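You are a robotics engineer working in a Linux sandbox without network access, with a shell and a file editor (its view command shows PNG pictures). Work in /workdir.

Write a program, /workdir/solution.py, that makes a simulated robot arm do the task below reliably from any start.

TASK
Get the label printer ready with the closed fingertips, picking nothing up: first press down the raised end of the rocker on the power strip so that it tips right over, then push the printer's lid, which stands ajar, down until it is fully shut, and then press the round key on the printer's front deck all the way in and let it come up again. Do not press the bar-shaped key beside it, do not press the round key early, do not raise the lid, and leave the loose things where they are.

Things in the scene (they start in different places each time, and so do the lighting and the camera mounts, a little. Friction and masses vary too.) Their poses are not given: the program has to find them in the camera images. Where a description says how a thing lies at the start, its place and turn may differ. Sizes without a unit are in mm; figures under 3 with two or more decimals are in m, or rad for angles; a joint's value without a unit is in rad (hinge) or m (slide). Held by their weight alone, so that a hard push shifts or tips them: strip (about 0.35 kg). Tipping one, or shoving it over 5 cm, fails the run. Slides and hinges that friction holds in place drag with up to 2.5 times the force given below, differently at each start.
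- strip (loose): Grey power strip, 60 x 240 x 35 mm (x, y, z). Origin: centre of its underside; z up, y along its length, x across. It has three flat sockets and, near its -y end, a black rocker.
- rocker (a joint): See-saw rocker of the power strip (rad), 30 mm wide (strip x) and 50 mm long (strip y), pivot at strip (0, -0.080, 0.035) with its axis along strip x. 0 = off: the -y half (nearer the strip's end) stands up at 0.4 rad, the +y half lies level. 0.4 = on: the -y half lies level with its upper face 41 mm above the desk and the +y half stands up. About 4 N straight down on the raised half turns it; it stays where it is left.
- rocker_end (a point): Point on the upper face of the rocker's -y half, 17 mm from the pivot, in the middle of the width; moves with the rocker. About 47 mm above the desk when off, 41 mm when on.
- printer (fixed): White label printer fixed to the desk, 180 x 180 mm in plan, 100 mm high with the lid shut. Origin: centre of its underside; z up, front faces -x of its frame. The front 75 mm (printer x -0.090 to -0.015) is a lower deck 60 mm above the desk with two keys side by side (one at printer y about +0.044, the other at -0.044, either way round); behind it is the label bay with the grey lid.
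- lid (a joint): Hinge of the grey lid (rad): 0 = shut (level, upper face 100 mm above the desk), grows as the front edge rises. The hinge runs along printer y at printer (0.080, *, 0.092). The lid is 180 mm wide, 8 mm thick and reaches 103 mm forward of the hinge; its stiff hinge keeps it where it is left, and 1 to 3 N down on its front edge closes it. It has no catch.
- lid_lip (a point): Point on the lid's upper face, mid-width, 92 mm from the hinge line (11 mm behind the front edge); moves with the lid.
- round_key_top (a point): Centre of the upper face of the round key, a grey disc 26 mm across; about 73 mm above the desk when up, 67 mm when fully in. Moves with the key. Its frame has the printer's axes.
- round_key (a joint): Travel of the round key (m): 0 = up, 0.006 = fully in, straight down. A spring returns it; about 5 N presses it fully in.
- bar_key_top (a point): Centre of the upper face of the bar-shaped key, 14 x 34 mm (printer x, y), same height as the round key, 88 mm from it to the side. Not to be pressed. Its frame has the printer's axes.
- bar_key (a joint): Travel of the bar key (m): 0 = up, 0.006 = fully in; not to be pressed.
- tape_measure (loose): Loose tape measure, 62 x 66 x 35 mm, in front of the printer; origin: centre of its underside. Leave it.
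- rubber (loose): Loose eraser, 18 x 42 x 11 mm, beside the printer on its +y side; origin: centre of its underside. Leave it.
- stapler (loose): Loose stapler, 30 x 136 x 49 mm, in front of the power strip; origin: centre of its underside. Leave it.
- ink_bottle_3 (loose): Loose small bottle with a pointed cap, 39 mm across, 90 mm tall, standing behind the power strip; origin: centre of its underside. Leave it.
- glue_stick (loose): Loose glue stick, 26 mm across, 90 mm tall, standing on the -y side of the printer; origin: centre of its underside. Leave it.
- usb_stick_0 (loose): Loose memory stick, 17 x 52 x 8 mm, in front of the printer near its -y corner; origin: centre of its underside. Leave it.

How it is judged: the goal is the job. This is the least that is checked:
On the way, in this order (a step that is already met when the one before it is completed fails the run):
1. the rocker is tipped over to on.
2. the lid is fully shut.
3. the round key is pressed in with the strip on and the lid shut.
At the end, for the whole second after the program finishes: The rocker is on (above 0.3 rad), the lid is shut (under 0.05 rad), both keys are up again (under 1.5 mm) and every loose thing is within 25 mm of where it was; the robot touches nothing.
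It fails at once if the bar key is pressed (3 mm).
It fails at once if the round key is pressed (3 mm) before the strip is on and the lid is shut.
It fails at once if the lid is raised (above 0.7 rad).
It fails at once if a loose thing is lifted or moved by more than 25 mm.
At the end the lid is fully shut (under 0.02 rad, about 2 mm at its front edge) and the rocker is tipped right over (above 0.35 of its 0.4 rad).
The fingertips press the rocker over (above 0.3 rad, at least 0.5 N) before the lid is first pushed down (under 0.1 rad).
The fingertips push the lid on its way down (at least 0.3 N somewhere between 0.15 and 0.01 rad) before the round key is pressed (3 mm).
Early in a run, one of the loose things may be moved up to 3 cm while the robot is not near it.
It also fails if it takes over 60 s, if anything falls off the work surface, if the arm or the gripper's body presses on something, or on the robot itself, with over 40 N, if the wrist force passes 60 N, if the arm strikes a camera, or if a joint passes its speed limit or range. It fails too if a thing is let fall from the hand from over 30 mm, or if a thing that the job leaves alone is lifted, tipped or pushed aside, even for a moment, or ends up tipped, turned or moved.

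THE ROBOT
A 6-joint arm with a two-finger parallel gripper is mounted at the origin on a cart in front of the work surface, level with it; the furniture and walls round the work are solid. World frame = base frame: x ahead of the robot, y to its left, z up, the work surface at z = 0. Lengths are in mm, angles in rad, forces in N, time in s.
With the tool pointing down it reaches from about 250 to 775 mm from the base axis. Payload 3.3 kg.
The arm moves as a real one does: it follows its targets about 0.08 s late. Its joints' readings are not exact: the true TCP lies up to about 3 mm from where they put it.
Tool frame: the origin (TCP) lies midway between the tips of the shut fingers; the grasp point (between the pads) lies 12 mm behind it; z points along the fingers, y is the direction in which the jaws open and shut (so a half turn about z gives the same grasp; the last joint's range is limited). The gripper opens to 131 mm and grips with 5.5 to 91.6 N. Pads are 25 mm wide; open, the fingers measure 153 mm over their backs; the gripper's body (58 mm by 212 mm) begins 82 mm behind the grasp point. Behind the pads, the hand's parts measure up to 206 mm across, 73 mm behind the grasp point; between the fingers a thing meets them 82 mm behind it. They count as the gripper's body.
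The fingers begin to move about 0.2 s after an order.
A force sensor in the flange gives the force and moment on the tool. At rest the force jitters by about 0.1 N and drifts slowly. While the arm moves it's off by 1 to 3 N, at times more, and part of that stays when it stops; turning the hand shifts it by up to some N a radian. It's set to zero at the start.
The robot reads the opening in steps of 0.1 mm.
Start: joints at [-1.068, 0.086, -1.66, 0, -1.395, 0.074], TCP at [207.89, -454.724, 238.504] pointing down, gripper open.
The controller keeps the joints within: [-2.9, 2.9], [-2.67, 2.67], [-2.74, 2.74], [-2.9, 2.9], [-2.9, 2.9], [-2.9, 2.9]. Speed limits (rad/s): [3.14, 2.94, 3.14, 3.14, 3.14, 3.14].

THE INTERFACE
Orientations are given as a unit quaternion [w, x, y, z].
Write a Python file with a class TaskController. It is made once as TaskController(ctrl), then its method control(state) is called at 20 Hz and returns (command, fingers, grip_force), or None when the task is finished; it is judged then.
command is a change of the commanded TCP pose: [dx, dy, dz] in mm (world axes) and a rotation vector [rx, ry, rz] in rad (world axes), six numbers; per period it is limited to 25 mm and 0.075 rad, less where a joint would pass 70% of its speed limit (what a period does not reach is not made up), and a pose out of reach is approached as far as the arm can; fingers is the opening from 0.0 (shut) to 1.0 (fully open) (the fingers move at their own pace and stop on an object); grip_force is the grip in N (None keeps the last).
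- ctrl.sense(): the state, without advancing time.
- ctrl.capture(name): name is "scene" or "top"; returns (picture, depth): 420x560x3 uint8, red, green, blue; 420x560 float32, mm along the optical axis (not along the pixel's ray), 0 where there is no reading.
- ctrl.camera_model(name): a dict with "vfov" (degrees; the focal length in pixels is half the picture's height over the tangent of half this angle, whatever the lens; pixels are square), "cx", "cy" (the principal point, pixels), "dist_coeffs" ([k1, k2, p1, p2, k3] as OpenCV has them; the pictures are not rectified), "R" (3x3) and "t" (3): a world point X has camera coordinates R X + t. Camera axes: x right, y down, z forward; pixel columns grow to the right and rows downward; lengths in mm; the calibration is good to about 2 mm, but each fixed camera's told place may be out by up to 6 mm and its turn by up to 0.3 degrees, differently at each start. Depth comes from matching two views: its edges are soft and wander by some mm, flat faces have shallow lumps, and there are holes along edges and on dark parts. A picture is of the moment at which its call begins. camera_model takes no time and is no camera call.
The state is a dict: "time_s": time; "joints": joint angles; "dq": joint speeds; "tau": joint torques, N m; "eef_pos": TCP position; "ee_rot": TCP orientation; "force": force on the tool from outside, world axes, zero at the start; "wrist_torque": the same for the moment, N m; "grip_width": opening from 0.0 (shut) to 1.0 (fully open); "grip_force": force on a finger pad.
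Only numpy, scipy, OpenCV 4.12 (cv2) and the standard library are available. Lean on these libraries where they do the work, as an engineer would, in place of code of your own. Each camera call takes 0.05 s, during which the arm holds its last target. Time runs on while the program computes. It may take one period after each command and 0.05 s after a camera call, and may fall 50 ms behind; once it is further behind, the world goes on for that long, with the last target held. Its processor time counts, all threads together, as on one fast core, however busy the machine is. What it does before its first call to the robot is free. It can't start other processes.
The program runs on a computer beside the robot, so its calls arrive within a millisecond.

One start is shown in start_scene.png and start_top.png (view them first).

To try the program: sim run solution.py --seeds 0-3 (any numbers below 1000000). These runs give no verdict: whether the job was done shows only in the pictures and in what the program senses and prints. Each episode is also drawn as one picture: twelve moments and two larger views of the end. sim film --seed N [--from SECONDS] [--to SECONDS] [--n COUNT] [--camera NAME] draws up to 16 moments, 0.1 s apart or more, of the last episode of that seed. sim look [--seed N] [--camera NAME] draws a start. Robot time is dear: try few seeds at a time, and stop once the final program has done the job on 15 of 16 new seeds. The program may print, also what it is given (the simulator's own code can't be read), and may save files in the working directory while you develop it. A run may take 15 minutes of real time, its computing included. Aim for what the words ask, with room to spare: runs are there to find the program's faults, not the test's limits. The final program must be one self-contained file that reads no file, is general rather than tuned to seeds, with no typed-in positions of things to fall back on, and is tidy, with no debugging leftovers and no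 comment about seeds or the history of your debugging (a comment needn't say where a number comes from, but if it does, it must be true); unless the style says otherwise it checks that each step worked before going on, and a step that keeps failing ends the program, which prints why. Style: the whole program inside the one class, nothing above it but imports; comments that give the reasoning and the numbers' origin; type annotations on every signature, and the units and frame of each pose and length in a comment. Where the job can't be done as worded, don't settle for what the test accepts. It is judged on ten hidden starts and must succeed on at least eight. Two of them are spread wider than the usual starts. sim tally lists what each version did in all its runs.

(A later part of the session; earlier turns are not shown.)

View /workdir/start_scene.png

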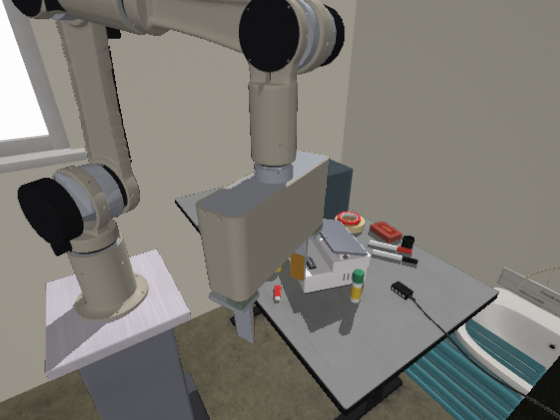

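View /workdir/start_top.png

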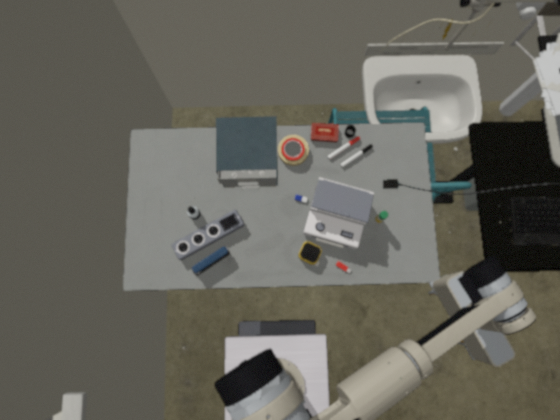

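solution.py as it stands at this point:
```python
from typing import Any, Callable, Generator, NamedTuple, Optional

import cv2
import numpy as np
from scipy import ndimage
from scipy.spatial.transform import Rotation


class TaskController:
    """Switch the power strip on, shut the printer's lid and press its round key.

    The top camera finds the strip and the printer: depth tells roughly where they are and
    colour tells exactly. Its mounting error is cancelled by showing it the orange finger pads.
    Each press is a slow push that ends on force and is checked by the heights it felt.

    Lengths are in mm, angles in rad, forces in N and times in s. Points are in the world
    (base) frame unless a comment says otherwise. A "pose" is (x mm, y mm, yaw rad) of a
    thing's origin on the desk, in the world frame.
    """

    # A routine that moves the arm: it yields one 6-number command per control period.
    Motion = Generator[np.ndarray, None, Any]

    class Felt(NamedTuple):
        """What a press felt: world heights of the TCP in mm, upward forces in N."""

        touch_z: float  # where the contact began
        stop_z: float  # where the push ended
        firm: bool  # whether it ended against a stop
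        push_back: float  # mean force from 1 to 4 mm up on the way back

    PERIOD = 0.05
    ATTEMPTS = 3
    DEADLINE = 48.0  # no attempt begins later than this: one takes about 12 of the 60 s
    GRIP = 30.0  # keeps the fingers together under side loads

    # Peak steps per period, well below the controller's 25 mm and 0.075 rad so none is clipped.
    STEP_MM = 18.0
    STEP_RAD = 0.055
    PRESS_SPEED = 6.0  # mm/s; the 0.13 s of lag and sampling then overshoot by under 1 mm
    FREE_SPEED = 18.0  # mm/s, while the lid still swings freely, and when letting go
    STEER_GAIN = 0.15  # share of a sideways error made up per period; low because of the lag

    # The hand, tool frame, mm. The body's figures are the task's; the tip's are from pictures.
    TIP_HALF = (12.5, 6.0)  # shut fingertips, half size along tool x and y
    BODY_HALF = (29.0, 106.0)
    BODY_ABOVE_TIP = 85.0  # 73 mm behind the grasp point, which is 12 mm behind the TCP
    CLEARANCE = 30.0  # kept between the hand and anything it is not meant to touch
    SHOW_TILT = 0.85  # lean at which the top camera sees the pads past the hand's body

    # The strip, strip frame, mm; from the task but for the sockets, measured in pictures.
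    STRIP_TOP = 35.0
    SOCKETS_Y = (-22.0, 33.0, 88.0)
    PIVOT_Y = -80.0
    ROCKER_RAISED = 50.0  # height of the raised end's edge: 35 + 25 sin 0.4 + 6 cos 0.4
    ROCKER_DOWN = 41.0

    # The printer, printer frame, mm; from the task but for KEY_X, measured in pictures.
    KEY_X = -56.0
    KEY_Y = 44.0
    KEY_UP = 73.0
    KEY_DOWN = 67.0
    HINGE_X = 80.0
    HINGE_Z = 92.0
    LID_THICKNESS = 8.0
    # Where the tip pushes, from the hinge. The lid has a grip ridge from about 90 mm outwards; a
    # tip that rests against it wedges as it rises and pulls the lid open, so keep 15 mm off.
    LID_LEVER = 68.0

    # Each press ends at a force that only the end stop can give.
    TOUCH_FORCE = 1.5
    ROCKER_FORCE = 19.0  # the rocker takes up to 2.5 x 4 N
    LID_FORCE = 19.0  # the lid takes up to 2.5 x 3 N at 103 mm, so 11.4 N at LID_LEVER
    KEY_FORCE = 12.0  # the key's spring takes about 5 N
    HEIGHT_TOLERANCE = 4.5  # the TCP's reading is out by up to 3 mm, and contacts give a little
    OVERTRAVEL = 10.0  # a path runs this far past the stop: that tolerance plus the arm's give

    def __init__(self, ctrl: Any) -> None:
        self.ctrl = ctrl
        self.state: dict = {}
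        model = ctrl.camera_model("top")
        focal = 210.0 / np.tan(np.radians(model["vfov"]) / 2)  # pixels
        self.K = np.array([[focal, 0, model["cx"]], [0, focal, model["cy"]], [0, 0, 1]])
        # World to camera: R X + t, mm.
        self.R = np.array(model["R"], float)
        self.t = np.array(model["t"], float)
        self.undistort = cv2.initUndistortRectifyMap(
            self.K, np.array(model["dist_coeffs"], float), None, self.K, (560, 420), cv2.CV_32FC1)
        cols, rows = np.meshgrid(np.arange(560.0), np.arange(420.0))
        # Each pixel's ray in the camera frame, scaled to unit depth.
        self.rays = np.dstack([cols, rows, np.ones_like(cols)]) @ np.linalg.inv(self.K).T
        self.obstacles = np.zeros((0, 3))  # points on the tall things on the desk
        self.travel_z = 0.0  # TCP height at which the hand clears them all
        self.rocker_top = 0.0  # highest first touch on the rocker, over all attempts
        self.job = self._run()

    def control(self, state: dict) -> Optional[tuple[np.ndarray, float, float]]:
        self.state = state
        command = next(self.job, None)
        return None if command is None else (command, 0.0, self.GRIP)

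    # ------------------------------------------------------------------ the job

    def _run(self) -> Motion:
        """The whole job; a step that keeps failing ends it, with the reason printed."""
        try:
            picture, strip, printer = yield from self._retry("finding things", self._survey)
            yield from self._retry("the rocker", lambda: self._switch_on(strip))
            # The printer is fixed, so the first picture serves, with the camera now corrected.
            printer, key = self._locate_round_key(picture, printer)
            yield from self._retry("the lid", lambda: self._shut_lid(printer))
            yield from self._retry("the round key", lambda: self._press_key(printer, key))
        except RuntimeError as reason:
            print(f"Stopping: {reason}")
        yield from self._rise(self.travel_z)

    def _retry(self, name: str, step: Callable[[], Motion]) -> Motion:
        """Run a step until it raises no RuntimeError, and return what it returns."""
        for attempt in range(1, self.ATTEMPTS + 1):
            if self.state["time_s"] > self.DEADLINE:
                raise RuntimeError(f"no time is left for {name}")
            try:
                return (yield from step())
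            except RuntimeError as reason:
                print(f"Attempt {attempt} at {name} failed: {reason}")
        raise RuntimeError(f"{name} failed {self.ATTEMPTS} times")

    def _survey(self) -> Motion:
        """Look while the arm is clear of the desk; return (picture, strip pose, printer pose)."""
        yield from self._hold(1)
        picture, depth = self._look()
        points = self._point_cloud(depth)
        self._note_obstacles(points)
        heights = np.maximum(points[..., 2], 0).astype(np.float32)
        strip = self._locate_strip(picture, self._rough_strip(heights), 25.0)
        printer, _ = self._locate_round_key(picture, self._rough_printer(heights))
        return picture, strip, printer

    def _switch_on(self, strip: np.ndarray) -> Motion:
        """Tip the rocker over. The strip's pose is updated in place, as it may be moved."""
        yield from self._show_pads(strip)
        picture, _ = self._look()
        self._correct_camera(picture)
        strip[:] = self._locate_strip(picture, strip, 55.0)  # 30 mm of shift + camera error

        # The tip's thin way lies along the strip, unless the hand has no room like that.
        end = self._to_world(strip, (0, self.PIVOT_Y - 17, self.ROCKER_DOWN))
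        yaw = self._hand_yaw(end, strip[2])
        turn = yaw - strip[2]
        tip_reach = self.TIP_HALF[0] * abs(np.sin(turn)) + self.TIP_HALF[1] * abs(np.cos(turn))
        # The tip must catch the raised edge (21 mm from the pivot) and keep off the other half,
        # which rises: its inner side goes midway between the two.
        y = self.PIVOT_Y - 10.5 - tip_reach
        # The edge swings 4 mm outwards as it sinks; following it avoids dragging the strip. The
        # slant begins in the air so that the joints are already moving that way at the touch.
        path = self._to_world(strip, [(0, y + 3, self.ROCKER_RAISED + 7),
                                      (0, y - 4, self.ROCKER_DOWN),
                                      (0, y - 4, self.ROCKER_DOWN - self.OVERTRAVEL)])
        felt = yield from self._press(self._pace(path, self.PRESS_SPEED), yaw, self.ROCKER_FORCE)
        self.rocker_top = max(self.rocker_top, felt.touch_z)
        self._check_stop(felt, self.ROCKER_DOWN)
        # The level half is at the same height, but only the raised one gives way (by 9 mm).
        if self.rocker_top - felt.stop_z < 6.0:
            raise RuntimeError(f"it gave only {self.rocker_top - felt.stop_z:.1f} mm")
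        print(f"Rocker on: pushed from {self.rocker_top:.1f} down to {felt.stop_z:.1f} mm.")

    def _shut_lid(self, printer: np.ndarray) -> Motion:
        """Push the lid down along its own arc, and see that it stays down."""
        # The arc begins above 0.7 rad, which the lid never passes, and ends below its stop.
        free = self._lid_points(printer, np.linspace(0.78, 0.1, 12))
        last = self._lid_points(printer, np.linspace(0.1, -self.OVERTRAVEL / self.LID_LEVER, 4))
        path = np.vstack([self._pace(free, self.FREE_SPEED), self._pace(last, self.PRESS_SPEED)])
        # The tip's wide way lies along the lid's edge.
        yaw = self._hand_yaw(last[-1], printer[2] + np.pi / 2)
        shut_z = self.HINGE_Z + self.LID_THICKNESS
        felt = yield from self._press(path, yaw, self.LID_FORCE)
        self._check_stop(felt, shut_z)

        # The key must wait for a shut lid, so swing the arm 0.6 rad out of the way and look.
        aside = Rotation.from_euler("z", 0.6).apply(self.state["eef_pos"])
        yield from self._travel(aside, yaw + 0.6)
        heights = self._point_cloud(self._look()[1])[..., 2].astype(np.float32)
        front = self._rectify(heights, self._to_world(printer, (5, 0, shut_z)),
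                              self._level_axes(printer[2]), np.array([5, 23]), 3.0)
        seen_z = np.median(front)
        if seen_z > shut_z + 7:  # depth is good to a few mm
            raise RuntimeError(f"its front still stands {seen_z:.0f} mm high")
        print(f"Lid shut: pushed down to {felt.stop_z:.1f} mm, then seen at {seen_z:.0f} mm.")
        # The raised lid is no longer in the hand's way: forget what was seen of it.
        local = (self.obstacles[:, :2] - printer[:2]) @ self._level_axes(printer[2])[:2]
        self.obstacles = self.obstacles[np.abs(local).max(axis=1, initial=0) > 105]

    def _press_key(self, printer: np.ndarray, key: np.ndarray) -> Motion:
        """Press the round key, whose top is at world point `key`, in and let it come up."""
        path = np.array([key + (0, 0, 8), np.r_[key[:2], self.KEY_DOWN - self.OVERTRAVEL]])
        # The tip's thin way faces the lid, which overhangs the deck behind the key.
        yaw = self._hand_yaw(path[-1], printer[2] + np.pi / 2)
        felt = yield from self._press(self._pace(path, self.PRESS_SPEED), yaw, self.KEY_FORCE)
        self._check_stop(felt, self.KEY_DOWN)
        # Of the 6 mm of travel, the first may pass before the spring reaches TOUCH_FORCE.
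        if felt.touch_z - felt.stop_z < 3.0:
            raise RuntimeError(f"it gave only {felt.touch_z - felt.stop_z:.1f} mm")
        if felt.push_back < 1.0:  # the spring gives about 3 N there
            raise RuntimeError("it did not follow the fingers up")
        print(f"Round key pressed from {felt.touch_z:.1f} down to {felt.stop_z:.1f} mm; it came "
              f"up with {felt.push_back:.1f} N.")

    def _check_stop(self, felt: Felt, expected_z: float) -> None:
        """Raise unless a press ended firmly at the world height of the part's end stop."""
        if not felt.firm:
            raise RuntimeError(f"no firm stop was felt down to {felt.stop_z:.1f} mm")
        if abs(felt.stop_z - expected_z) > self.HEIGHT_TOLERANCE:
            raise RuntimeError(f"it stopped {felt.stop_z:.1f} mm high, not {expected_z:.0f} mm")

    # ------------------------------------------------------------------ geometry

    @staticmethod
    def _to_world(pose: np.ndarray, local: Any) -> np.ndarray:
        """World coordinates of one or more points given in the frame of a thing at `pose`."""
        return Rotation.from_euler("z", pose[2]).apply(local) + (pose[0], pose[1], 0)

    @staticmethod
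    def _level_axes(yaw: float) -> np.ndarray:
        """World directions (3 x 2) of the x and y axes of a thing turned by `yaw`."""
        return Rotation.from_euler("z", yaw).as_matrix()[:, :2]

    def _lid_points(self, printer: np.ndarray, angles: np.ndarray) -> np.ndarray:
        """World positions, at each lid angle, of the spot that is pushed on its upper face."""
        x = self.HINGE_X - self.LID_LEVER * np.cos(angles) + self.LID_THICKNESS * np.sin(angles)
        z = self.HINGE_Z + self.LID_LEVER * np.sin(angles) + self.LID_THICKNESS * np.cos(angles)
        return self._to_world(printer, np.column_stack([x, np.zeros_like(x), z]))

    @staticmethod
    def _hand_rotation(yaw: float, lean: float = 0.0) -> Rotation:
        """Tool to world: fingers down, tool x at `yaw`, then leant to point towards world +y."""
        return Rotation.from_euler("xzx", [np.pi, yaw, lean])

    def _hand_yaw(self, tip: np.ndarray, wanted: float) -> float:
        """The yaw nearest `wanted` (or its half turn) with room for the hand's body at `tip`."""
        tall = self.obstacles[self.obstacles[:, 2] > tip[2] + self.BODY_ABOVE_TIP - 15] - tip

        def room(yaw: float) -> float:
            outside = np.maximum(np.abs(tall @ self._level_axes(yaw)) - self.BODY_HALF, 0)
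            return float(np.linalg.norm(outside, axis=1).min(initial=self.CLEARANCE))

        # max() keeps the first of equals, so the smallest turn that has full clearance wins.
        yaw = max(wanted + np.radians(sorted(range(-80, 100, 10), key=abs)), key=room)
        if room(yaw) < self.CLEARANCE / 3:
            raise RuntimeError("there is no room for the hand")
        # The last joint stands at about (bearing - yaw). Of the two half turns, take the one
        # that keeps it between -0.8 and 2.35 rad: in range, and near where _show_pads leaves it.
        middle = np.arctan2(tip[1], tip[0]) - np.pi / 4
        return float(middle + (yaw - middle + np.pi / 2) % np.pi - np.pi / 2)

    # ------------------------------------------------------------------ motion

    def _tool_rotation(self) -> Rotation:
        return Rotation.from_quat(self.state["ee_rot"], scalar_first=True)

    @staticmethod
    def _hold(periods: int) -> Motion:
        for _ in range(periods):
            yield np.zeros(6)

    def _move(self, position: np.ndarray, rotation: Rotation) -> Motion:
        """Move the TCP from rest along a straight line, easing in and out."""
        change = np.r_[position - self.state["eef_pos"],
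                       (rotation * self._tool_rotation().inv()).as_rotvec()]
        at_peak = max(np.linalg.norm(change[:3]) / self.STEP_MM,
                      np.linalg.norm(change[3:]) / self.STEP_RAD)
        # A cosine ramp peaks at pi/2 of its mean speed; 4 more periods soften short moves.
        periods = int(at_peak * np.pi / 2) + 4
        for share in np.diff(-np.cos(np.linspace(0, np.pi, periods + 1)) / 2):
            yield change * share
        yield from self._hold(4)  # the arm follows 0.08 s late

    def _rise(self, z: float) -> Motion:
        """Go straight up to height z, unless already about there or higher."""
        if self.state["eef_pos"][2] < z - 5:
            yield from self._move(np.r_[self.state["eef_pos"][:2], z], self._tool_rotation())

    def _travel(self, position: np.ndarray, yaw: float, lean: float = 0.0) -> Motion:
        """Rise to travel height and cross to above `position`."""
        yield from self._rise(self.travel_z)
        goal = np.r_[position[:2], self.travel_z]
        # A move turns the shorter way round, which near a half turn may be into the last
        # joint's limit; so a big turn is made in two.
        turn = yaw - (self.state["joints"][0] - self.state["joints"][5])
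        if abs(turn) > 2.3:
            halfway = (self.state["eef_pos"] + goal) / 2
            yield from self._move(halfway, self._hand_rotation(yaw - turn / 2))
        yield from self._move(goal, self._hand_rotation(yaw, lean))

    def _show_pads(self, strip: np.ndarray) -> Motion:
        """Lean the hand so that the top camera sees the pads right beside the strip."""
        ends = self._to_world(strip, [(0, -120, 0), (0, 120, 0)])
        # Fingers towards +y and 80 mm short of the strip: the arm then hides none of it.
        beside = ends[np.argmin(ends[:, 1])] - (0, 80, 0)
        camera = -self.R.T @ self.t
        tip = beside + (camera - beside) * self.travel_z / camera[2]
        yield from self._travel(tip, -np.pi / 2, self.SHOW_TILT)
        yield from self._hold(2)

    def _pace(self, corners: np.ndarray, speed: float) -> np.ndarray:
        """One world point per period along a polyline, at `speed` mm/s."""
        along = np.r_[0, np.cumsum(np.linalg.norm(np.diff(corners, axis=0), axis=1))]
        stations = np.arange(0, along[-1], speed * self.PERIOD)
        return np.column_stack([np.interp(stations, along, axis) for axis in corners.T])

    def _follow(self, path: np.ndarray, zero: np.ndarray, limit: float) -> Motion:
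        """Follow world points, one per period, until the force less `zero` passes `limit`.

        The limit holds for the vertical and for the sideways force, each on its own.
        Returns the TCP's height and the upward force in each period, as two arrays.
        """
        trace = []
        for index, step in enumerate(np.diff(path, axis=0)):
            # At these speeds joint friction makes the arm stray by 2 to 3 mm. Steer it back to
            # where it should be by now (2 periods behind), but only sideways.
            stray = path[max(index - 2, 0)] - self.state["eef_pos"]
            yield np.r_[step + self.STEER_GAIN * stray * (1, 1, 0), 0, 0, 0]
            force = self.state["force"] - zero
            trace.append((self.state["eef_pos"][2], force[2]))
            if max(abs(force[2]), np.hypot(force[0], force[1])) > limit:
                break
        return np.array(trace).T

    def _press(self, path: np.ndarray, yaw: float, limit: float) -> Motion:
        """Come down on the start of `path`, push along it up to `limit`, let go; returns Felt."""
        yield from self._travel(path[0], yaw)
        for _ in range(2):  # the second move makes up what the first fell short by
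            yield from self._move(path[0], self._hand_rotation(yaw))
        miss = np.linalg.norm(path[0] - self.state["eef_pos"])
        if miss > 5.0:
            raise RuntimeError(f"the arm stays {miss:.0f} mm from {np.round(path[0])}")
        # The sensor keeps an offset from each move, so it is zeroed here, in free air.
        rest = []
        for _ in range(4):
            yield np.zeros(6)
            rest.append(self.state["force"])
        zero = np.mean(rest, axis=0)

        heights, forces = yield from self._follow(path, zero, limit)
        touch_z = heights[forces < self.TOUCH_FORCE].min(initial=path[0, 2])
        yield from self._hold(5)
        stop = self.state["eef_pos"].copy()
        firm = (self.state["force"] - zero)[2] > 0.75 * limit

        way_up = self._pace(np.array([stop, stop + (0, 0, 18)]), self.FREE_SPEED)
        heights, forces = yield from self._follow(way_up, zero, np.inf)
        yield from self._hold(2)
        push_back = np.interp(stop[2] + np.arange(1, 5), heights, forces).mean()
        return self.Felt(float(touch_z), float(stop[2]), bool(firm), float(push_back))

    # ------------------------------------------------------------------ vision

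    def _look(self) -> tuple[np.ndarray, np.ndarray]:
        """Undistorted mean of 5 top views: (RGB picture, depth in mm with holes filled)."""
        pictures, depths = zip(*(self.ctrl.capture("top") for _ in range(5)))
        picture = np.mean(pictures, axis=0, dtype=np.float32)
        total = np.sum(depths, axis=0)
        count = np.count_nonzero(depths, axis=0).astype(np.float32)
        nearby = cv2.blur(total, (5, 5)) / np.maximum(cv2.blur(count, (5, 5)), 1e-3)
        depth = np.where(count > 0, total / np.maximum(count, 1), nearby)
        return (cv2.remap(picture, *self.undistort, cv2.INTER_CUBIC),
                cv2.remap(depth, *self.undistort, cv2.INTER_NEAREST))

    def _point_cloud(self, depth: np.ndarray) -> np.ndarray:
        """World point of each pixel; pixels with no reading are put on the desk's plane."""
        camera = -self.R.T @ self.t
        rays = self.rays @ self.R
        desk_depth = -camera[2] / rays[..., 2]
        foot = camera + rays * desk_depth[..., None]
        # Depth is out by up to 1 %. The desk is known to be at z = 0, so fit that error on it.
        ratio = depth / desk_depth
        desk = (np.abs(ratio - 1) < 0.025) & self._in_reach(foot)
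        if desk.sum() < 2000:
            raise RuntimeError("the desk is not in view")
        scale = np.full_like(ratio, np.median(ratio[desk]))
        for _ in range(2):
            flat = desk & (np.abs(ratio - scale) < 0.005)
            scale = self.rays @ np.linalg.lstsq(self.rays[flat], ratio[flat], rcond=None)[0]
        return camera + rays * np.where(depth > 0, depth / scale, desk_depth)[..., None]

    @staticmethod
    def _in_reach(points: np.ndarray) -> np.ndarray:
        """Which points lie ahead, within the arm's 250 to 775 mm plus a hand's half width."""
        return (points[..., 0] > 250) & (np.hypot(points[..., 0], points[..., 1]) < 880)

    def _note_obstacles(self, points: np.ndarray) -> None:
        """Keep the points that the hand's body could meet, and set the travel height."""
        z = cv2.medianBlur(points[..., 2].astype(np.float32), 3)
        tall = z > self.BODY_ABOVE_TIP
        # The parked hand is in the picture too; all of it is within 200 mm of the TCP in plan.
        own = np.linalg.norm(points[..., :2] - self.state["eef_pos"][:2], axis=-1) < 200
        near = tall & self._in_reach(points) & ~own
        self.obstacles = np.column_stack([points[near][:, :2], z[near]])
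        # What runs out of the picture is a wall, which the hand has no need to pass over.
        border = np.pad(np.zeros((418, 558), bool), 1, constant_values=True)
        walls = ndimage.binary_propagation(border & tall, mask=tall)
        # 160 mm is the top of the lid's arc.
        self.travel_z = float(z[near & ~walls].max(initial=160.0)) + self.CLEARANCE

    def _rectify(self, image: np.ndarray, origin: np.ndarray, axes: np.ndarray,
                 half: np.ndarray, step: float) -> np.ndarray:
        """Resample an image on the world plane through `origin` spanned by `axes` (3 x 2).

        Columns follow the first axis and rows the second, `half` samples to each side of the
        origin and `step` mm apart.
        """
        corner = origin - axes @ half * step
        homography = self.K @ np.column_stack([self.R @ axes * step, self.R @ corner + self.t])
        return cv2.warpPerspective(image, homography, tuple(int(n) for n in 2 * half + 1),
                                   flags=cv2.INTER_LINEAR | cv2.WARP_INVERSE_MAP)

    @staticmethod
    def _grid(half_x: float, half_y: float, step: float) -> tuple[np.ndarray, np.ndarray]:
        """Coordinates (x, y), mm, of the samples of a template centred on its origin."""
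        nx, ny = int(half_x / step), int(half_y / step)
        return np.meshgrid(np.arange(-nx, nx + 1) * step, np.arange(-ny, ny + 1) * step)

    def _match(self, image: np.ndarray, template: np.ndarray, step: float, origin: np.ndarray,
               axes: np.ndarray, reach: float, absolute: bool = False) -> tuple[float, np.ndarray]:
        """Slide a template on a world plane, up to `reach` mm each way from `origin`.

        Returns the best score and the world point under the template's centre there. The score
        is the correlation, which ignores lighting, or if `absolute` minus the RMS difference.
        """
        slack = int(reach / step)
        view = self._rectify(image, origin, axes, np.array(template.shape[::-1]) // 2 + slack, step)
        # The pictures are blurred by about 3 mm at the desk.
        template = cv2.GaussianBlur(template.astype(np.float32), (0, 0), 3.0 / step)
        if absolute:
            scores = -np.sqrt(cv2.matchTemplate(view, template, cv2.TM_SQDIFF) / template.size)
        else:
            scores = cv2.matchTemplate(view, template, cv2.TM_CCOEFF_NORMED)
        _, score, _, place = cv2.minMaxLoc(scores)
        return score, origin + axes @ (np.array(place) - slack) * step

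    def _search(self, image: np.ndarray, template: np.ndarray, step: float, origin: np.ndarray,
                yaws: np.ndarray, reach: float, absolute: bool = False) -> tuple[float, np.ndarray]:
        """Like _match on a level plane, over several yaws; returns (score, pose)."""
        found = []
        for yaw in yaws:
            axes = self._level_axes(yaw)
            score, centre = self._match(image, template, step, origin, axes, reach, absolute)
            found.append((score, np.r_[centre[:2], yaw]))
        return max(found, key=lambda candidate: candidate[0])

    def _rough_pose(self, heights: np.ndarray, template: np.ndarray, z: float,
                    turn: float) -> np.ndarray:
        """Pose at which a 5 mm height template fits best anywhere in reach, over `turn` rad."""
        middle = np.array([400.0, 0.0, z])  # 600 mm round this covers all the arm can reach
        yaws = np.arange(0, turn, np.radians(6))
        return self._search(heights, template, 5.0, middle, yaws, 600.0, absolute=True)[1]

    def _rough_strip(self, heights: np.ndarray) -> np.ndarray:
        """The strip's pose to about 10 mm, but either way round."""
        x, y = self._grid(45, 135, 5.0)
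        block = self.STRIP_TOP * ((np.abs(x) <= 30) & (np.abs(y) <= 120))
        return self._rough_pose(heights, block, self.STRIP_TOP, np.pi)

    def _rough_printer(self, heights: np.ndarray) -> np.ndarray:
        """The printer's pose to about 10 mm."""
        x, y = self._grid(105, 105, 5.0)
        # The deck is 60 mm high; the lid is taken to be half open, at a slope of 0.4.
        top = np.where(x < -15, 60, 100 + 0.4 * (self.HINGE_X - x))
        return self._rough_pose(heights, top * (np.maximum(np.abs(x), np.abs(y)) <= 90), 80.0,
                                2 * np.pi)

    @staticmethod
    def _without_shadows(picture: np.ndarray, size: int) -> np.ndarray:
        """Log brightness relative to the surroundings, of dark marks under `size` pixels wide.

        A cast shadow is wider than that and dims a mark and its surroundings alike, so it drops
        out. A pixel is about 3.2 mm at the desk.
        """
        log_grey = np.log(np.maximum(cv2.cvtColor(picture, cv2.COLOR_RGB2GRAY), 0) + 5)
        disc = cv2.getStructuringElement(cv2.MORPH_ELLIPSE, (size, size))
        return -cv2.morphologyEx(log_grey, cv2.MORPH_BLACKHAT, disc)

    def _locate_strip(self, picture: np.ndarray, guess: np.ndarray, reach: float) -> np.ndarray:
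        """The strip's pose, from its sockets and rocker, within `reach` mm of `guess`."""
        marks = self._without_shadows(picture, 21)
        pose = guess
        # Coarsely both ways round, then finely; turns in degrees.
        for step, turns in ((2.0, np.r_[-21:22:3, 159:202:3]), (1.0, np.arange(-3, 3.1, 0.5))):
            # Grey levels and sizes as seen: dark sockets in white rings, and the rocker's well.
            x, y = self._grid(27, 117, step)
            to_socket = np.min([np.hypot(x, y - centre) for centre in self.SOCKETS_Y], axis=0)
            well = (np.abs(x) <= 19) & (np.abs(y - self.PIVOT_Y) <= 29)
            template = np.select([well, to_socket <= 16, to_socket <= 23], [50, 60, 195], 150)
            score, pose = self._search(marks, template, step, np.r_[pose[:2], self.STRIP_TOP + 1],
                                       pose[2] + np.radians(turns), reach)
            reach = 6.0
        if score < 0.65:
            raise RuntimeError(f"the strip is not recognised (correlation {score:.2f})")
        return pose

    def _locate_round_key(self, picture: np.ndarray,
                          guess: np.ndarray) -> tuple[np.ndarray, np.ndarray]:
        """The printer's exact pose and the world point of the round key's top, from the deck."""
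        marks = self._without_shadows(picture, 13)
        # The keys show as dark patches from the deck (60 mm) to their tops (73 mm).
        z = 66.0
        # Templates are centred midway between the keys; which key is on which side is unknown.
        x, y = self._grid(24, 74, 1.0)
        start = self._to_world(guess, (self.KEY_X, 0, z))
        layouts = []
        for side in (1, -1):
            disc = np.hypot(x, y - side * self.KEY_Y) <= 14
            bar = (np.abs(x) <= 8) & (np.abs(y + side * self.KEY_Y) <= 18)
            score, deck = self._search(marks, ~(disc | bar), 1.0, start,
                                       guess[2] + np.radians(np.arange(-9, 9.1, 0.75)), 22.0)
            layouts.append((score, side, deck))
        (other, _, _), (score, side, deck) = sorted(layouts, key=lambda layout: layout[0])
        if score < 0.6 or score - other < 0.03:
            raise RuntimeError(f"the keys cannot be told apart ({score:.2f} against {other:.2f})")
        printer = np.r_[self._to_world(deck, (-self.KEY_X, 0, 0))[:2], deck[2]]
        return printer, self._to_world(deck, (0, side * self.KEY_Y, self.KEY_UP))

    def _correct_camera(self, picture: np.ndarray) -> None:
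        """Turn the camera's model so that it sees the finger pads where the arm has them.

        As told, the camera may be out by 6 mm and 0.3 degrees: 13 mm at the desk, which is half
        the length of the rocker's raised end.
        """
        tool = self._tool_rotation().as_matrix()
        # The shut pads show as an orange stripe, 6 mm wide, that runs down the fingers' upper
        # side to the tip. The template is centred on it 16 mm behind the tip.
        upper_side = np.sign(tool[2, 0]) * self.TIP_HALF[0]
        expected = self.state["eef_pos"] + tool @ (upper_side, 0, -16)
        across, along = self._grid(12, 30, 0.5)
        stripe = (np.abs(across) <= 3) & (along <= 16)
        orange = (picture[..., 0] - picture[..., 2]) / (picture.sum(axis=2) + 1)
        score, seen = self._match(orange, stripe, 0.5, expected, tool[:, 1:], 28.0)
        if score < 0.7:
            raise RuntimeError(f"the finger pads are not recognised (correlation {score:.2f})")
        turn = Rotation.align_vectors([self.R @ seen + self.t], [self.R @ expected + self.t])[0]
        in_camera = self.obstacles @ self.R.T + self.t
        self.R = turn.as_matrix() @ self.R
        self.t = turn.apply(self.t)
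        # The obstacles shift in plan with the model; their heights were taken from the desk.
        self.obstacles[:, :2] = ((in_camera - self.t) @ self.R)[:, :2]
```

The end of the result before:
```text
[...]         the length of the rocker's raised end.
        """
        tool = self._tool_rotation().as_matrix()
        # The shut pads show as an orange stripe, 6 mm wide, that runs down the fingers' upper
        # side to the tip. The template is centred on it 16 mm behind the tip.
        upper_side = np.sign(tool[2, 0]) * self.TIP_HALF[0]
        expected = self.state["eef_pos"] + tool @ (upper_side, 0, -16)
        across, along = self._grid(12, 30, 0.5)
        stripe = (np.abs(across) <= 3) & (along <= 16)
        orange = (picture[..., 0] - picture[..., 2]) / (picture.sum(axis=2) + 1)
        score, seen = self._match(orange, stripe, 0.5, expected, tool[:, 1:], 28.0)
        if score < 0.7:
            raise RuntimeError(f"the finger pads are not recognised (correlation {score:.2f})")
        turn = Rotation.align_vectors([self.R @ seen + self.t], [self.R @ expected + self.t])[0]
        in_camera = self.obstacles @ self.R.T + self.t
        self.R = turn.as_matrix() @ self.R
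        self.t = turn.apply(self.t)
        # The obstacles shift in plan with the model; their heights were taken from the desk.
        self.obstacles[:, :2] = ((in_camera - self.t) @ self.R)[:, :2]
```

```bash
cd /workdir; python3 - <<'E'
s=open('solution.py').read()
s=s.replace("        # 160 mm is the top of the lid's arc.\n","        # 165 mm is the height of the lid's edge at 0.7 rad, the most it can be open.\n").replace("initial=160.0","initial=165.0")
s=s.replace("    TOUCH_FORCE = 1.5\n","").replace("    # Each press ends at a force","    TOUCH_FORCE = 1.5  # above the sensor's wander on a slow push, below the rocker's drag\n    # Each press ends at a force")
open('solution.py','w').write(s)
E
sim run solution.py --seeds 1000-1003
```

```text
seed 1000: ran (35.52 s, 0.32 s of it while the program computed)
  peaks (forces smoothed over 0.04 s; joint_speed as a share of its limit): {'wrist_N': 25.27, 'joint_speed': 0.21}
  printed:
    Rocker on: pushed from 48.4 down to 40.2 mm.
    Lid shut: pushed down to 99.3 mm, then seen at 100 mm.
    Round key pressed from 71.7 down to 66.2 mm; it came up with 2.9 N.
seed 1001: ran (36.84 s, 0.29 s of it while the program computed)
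  peaks (forces smoothed over 0.04 s; joint_speed as a share of its limit): {'wrist_N': 22.09, 'joint_speed': 0.2}
  printed:
    Rocker on: pushed from 50.0 down to 40.5 mm.
    Lid shut: pushed down to 99.5 mm, then seen at 99 mm.
    Round key pressed from 72.0 down to 66.3 mm; it came up with 2.5 N.
seed 1002: ran (36.58 s, 0.33 s of it while the program computed)
  peaks (forces smoothed over 0.04 s; joint_speed as a share of its limit): {'wrist_N': 23.48, 'joint_speed': 0.21}
  printed:
    Rocker on: pushed from 48.8 down to 40.2 mm.
    Lid shut: pushed down to 99.4 mm, then seen at 101 mm.
    Round key pressed from 71.9 down to 66.3 mm; it came up with 3.2 N.
seed 1003: ran (36.07 s, 0.32 s of it while the program computed)
  peaks (forces smoothed over 0.04 s; joint_speed as a share of its limit): {'wrist_N': 25.8, 'joint_speed': 0.2}
  printed:
    Rocker on: pushed from 48.8 down to 40.2 mm.
    Lid shut: pushed down to 99.4 mm, then seen at 97 mm.
    Round key pressed from 72.5 down to 66.4 mm; it came up with 3.3 N.
seed 1000 drawn, picture: /workdir/pics/film_25_1000.png
seed 1001 drawn, picture: /workdir/pics/film_25_1001.png
seed 1002 drawn, picture: /workdir/pics/film_25_1002.png
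seed 1003 drawn, picture: /workdir/pics/film_25_1003.png
4 run
```

```bash
cd /workdir; cat > ends.py <<'E'
import sys,glob,cv2,numpy as np
o=[]
for s in sys.argv[1:]:
    im=cv2.imread(sorted(glob.glob(f'pics/film_*_{s}.png'))[-1])
    a=cv2.resize(im[790:1000,130:480],None,fx=1.6,fy=1.6,interpolation=cv2.INTER_CUBIC)
    b=cv2.resize(im[860:1028,790:1070],None,fx=2,fy=2,interpolation=cv2.INTER_CUBIC)
    c=np.vstack([a,b]);cv2.putText(c,s,(5,20),0,.7,(0,255,255),2);o.append(c)
cv2.imwrite('m.png',np.vstack([np.hstack(o[i:i+4]) for i in range(0,len(o),4)]))
E
sim run solution.py --seeds 1004-1007 | grep -v drawn; python3 ends.py $(seq 1000 1007)
```

View /workdir/m.png

```text
seed 1004: ran (36.71 s, 0.31 s of it while the program computed)
  peaks (forces smoothed over 0.04 s; joint_speed as a share of its limit): {'wrist_N': 23.75, 'joint_speed': 0.2}
  printed:
    Rocker on: pushed from 49.1 down to 40.3 mm.
    Lid shut: pushed down to 99.4 mm, then seen at 100 mm.
    Round key pressed from 71.9 down to 66.2 mm; it came up with 2.8 N.
seed 1005: ran (36.25 s, 0.3 s of it while the program computed)
  peaks (forces smoothed over 0.04 s; joint_speed as a share of its limit): {'wrist_N': 23.82, 'joint_speed': 0.2}
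  printed:
    Rocker on: pushed from 48.7 down to 40.5 mm.
    Lid shut: pushed down to 99.4 mm, then seen at 99 mm.
    Round key pressed from 72.8 down to 66.3 mm; it came up with 3.3 N.
seed 1006: ran (34.76 s, 0.31 s of it while the program computed)
  peaks (forces smoothed over 0.04 s; joint_speed as a share of its limit): {'wrist_N': 24.23, 'joint_speed': 0.21}
  printed:
    Rocker on: pushed from 48.9 down to 40.2 mm.
    Lid shut: pushed down to 99.5 mm, then seen at 101 mm.
    Round key pressed from 71.2 down to 66.2 mm; it came up with 2.4 N.
seed 1007: ran (37.07 s, 0.32 s of it while the program computed)
  peaks (forces smoothed over 0.04 s; joint_speed as a share of its limit): {'wrist_N': 24.41, 'joint_speed': 0.26}
  printed:
    Rocker on: pushed from 49.0 down to 40.5 mm.
    Lid shut: pushed down to 99.3 mm, then seen at 100 mm.
    Round key pressed from 71.0 down to 66.1 mm; it came up with 2.3 N.
4 run
```

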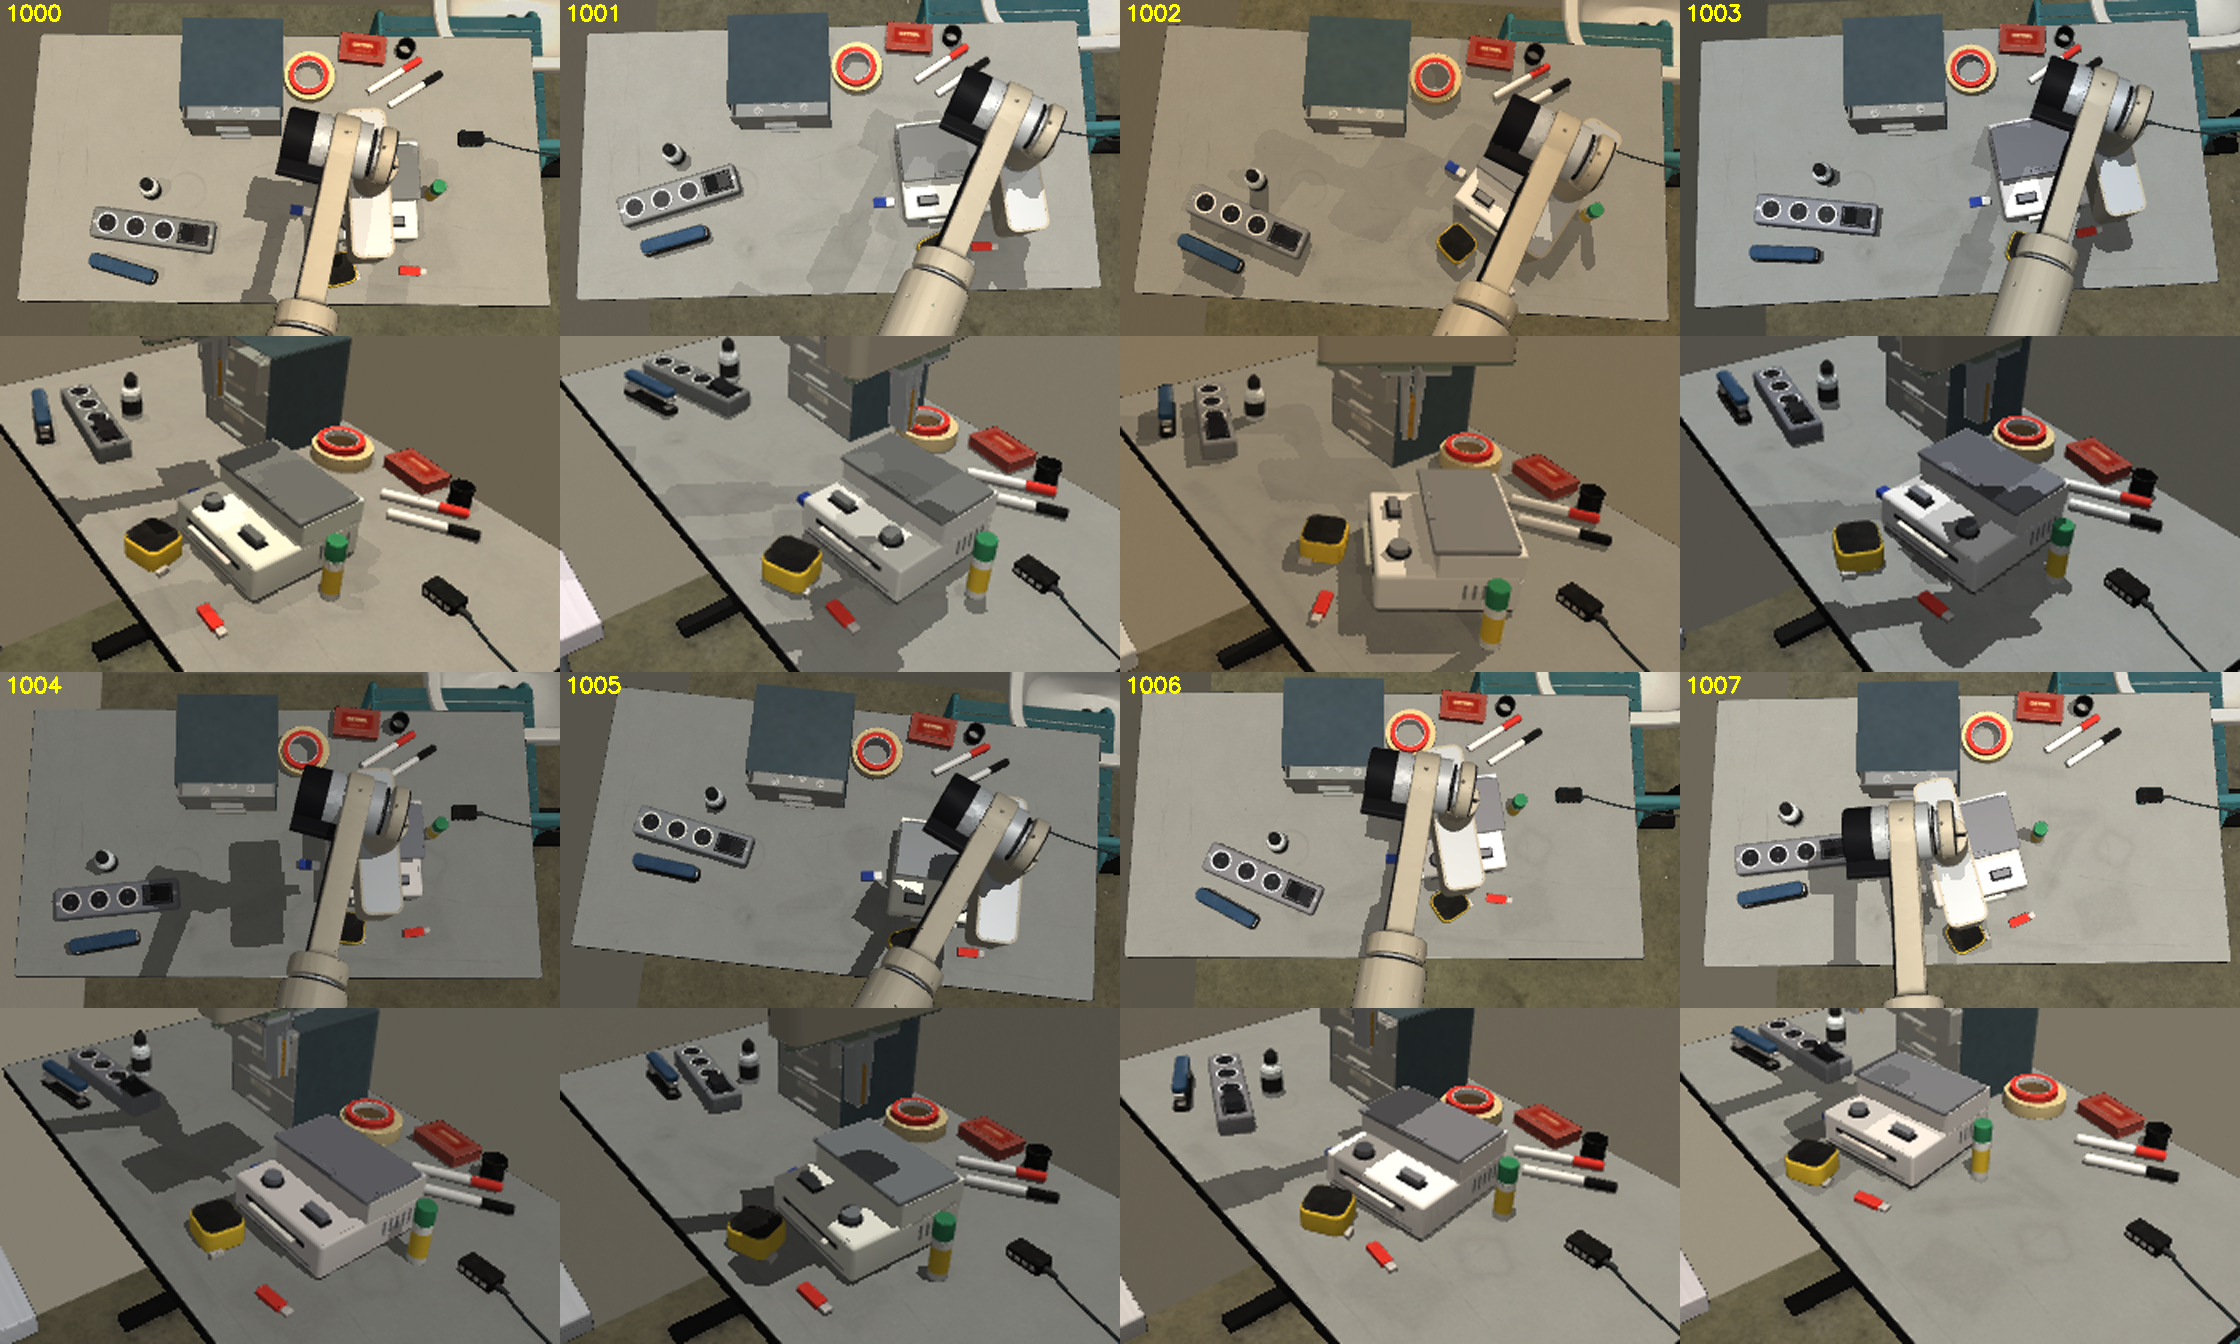

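```bash
cd /workdir; sim run solution.py --seeds 1008-1011 | grep -v drawn; sim run solution.py --seeds 1012-1015 | grep -v drawn; python3 ends.py $(seq 1008 1015); sim tally
```

View /workdir/m.png

```text
seed 1008: ran (37.19 s, 0.29 s of it while the program computed)
  peaks (forces smoothed over 0.04 s; joint_speed as a share of its limit): {'wrist_N': 25.49, 'joint_speed': 0.2}
  printed:
    Rocker on: pushed from 49.7 down to 40.4 mm.
    Lid shut: pushed down to 99.4 mm, then seen at 101 mm.
    Round key pressed from 72.8 down to 66.3 mm; it came up with 3.1 N.
seed 1009: ran (36.63 s, 0.28 s of it while the program computed)
  peaks (forces smoothed over 0.04 s; joint_speed as a share of its limit): {'wrist_N': 25.53, 'joint_speed': 0.24}
  printed:
    Rocker on: pushed from 48.8 down to 40.3 mm.
    Lid shut: pushed down to 99.3 mm, then seen at 99 mm.
    Round key pressed from 71.9 down to 66.2 mm; it came up with 3.0 N.
seed 1010: ran (35.27 s, 0.27 s of it while the program computed)
  peaks (forces smoothed over 0.04 s; joint_speed as a share of its limit): {'wrist_N': 25.62, 'joint_speed': 0.2}
  printed:
    Rocker on: pushed from 49.8 down to 40.5 mm.
    Lid shut: pushed down to 99.3 mm, then seen at 99 mm.
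    Round key pressed from 72.0 down to 66.1 mm; it came up with 3.3 N.
seed 1011: ran (35.68 s, 0.28 s of it while the program computed)
  peaks (forces smoothed over 0.04 s; joint_speed as a share of its limit): {'wrist_N': 23.76, 'joint_speed': 0.22}
  printed:
    Rocker on: pushed from 48.9 down to 40.3 mm.
    Lid shut: pushed down to 99.4 mm, then seen at 100 mm.
    Round key pressed from 72.1 down to 66.3 mm; it came up with 3.2 N.
4 run
seed 1012: ran (36.12 s, 0.32 s of it while the program computed)
  peaks (forces smoothed over 0.04 s; joint_speed as a share of its limit): {'wrist_N': 24.46, 'joint_speed': 0.21}
  printed:
    Rocker on: pushed from 49.5 down to 40.1 mm.
    Lid shut: pushed down to 99.4 mm, then seen at 99 mm.
    Round key pressed from 71.5 down to 66.2 mm; it came up with 3.3 N.
seed 1013: ran (35.93 s, 0.33 s of it while the program computed)
  peaks (forces smoothed over 0.04 s; joint_speed as a share of its limit): {'wrist_N': 26.06, 'joint_speed': 0.2}
  printed:
    Rocker on: pushed from 48.7 down to 40.2 mm.
    Lid shut: pushed down to 99.4 mm, then seen at 99 mm.
    Round key pressed from 71.1 down to 66.3 mm; it came up with 2.6 N.
seed 1014: ran (35.5 s, 0.3 s of it while the program computed)
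  peaks (forces smoothed over 0.04 s; joint_speed as a share of its limit): {'wrist_N': 24.09, 'joint_speed': 0.42}
  printed:
    Rocker on: pushed from 50.0 down to 40.7 mm.
    Lid shut: pushed down to 99.3 mm, then seen at 100 mm.
    Round key pressed from 72.4 down to 66.2 mm; it came up with 3.0 N.
seed 1015: ran (36.6 s, 0.3 s of it while the program computed)
  peaks (forces smoothed over 0.04 s; joint_speed as a share of its limit): {'wrist_N': 25.19, 'joint_speed': 0.2}
  printed:
    Rocker on: pushed from 48.9 down to 40.2 mm.
    Lid shut: pushed down to 99.4 mm, then seen at 99 mm.
    Round key pressed from 70.9 down to 66.3 mm; it came up with 2.4 N.
4 run
version 1, cap.py: 4 runs, on seeds 0-3; peak wrist force 0 N, highest fall 0 mm, largest shift of a thing to be left alone 0 mm
version 2, cap2.py: 1 runs, on seeds 3; peak wrist force 3 N, highest fall 0 mm, largest shift of a thing to be left alone 0 mm
version 3, dev.py: 1 runs, on seeds 1; peak wrist force 29 N, highest fall 0 mm, largest shift of a thing to be left alone 0 mm
version 4, dev.py: 2 runs, on seeds 1-2; peak wrist force 23 N, highest fall 0 mm, largest shift of a thing to be left alone 0 mm
version 5, cap.py: 8 runs, on seeds 20,23,25,39-40,44-45,49; peak wrist force 0 N, highest fall 0 mm, largest shift of a thing to be left alone 0 mm
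version 6, dev.py: 4 runs, on seeds 20,40,44,49; peak wrist force 25 N, highest fall 0 mm, largest shift of a thing to be left alone 0 mm
version 7, inj.py: 1 runs, on seeds 28; peak wrist force 25 N, highest fall 0 mm, largest shift of a thing to be left alone 0 mm
version 8, solution.py as it stands: 16 runs, on seeds 1000-1015; peak wrist force 26 N, highest fall 0 mm, largest shift of a thing to be left alone 0 mm
```

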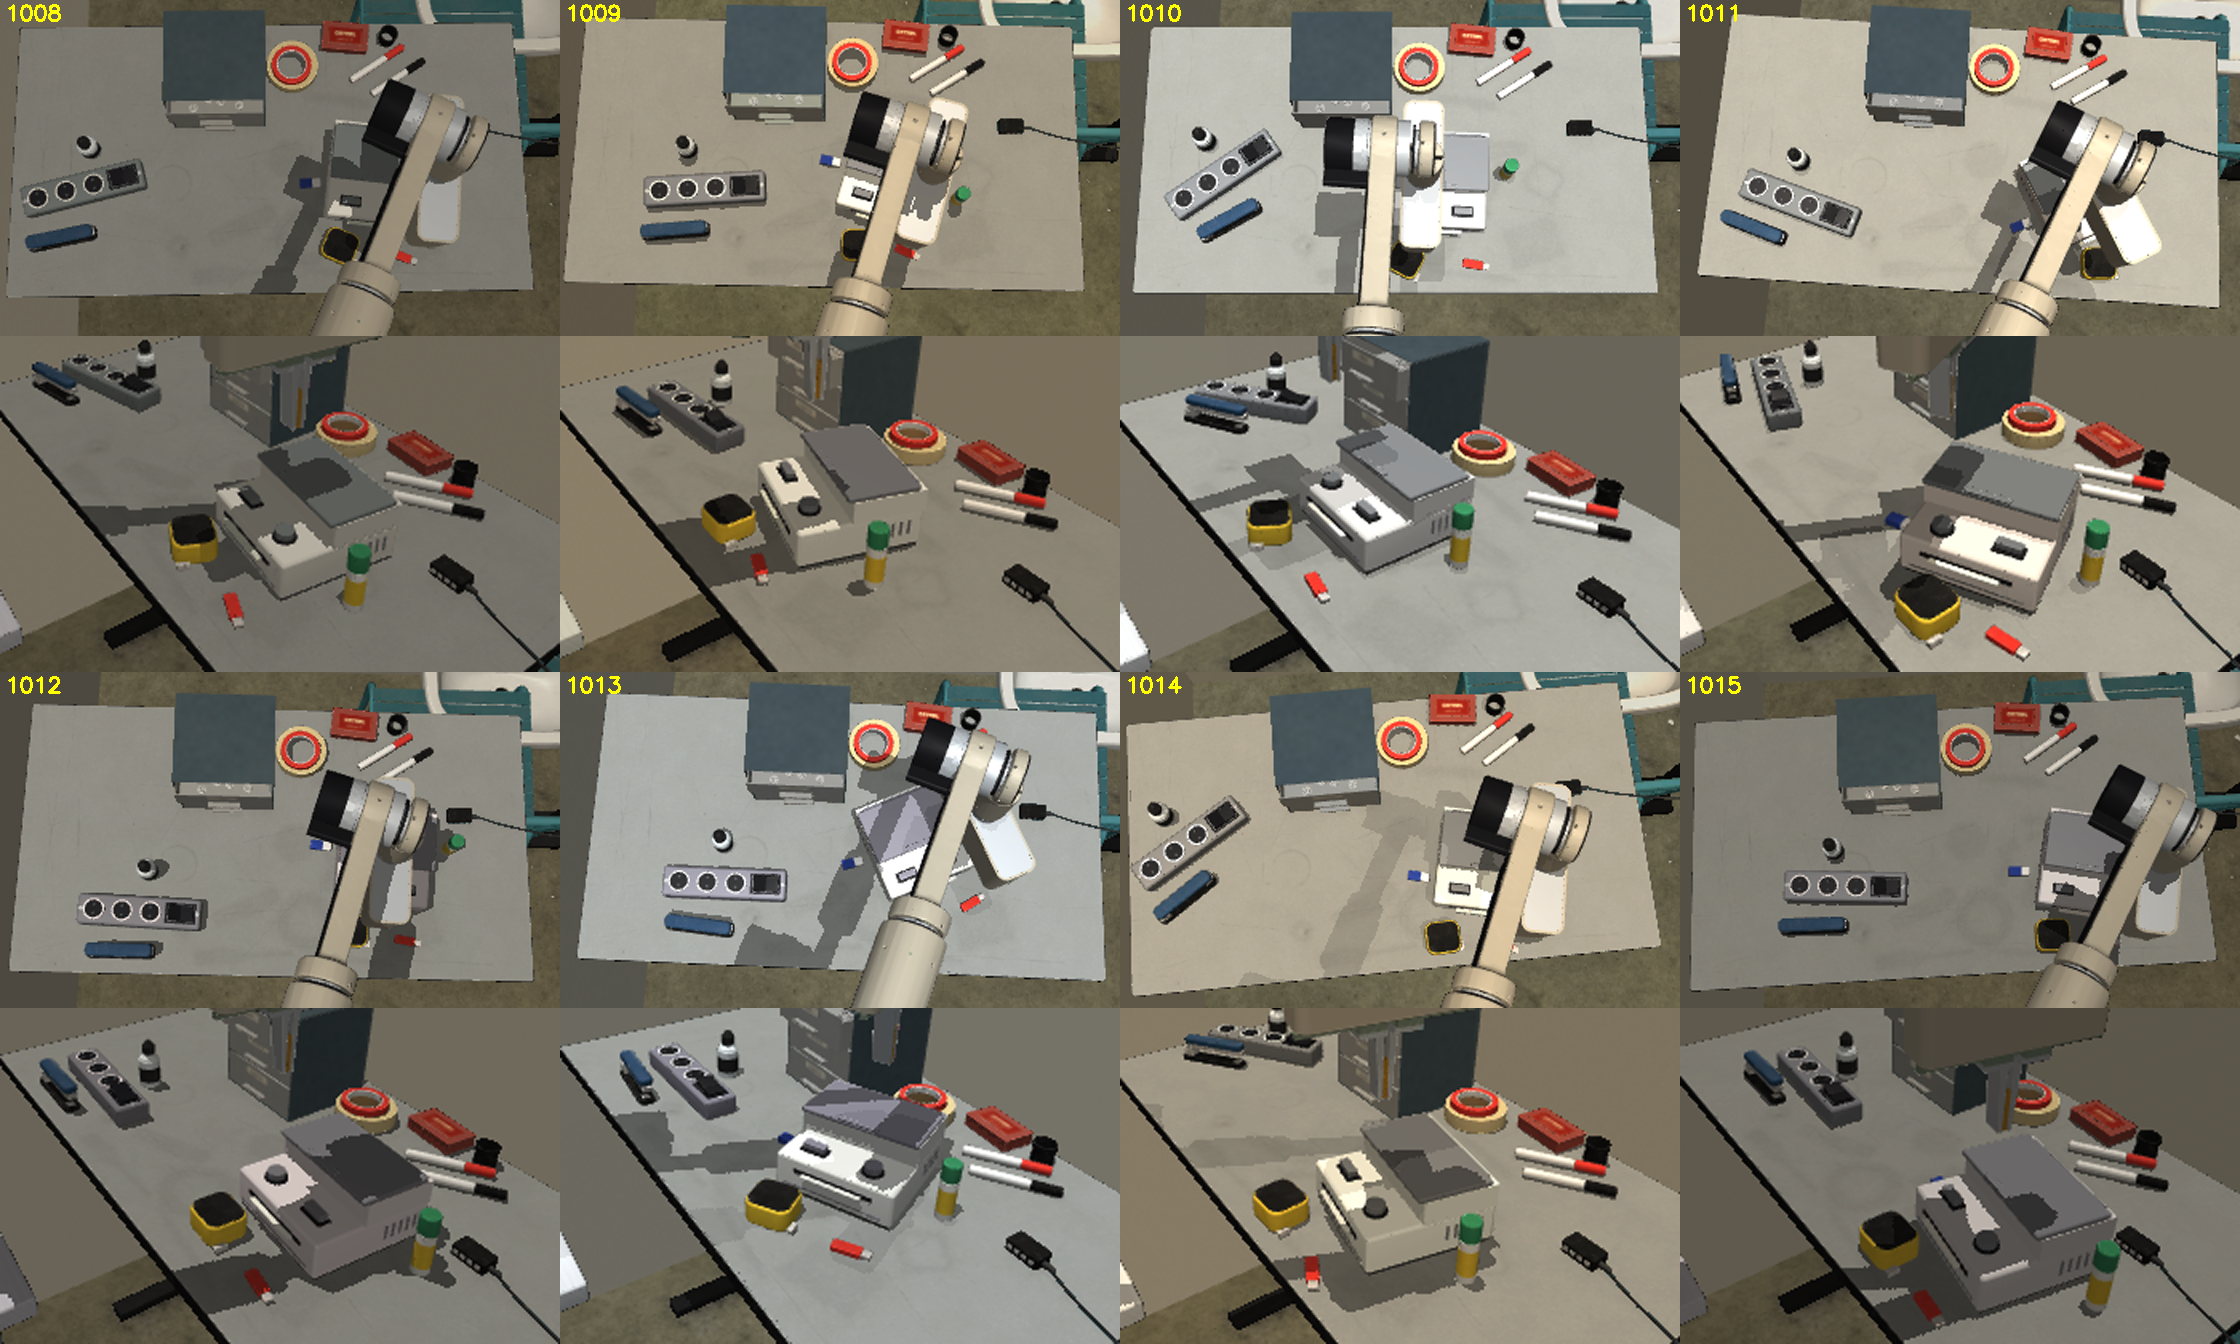

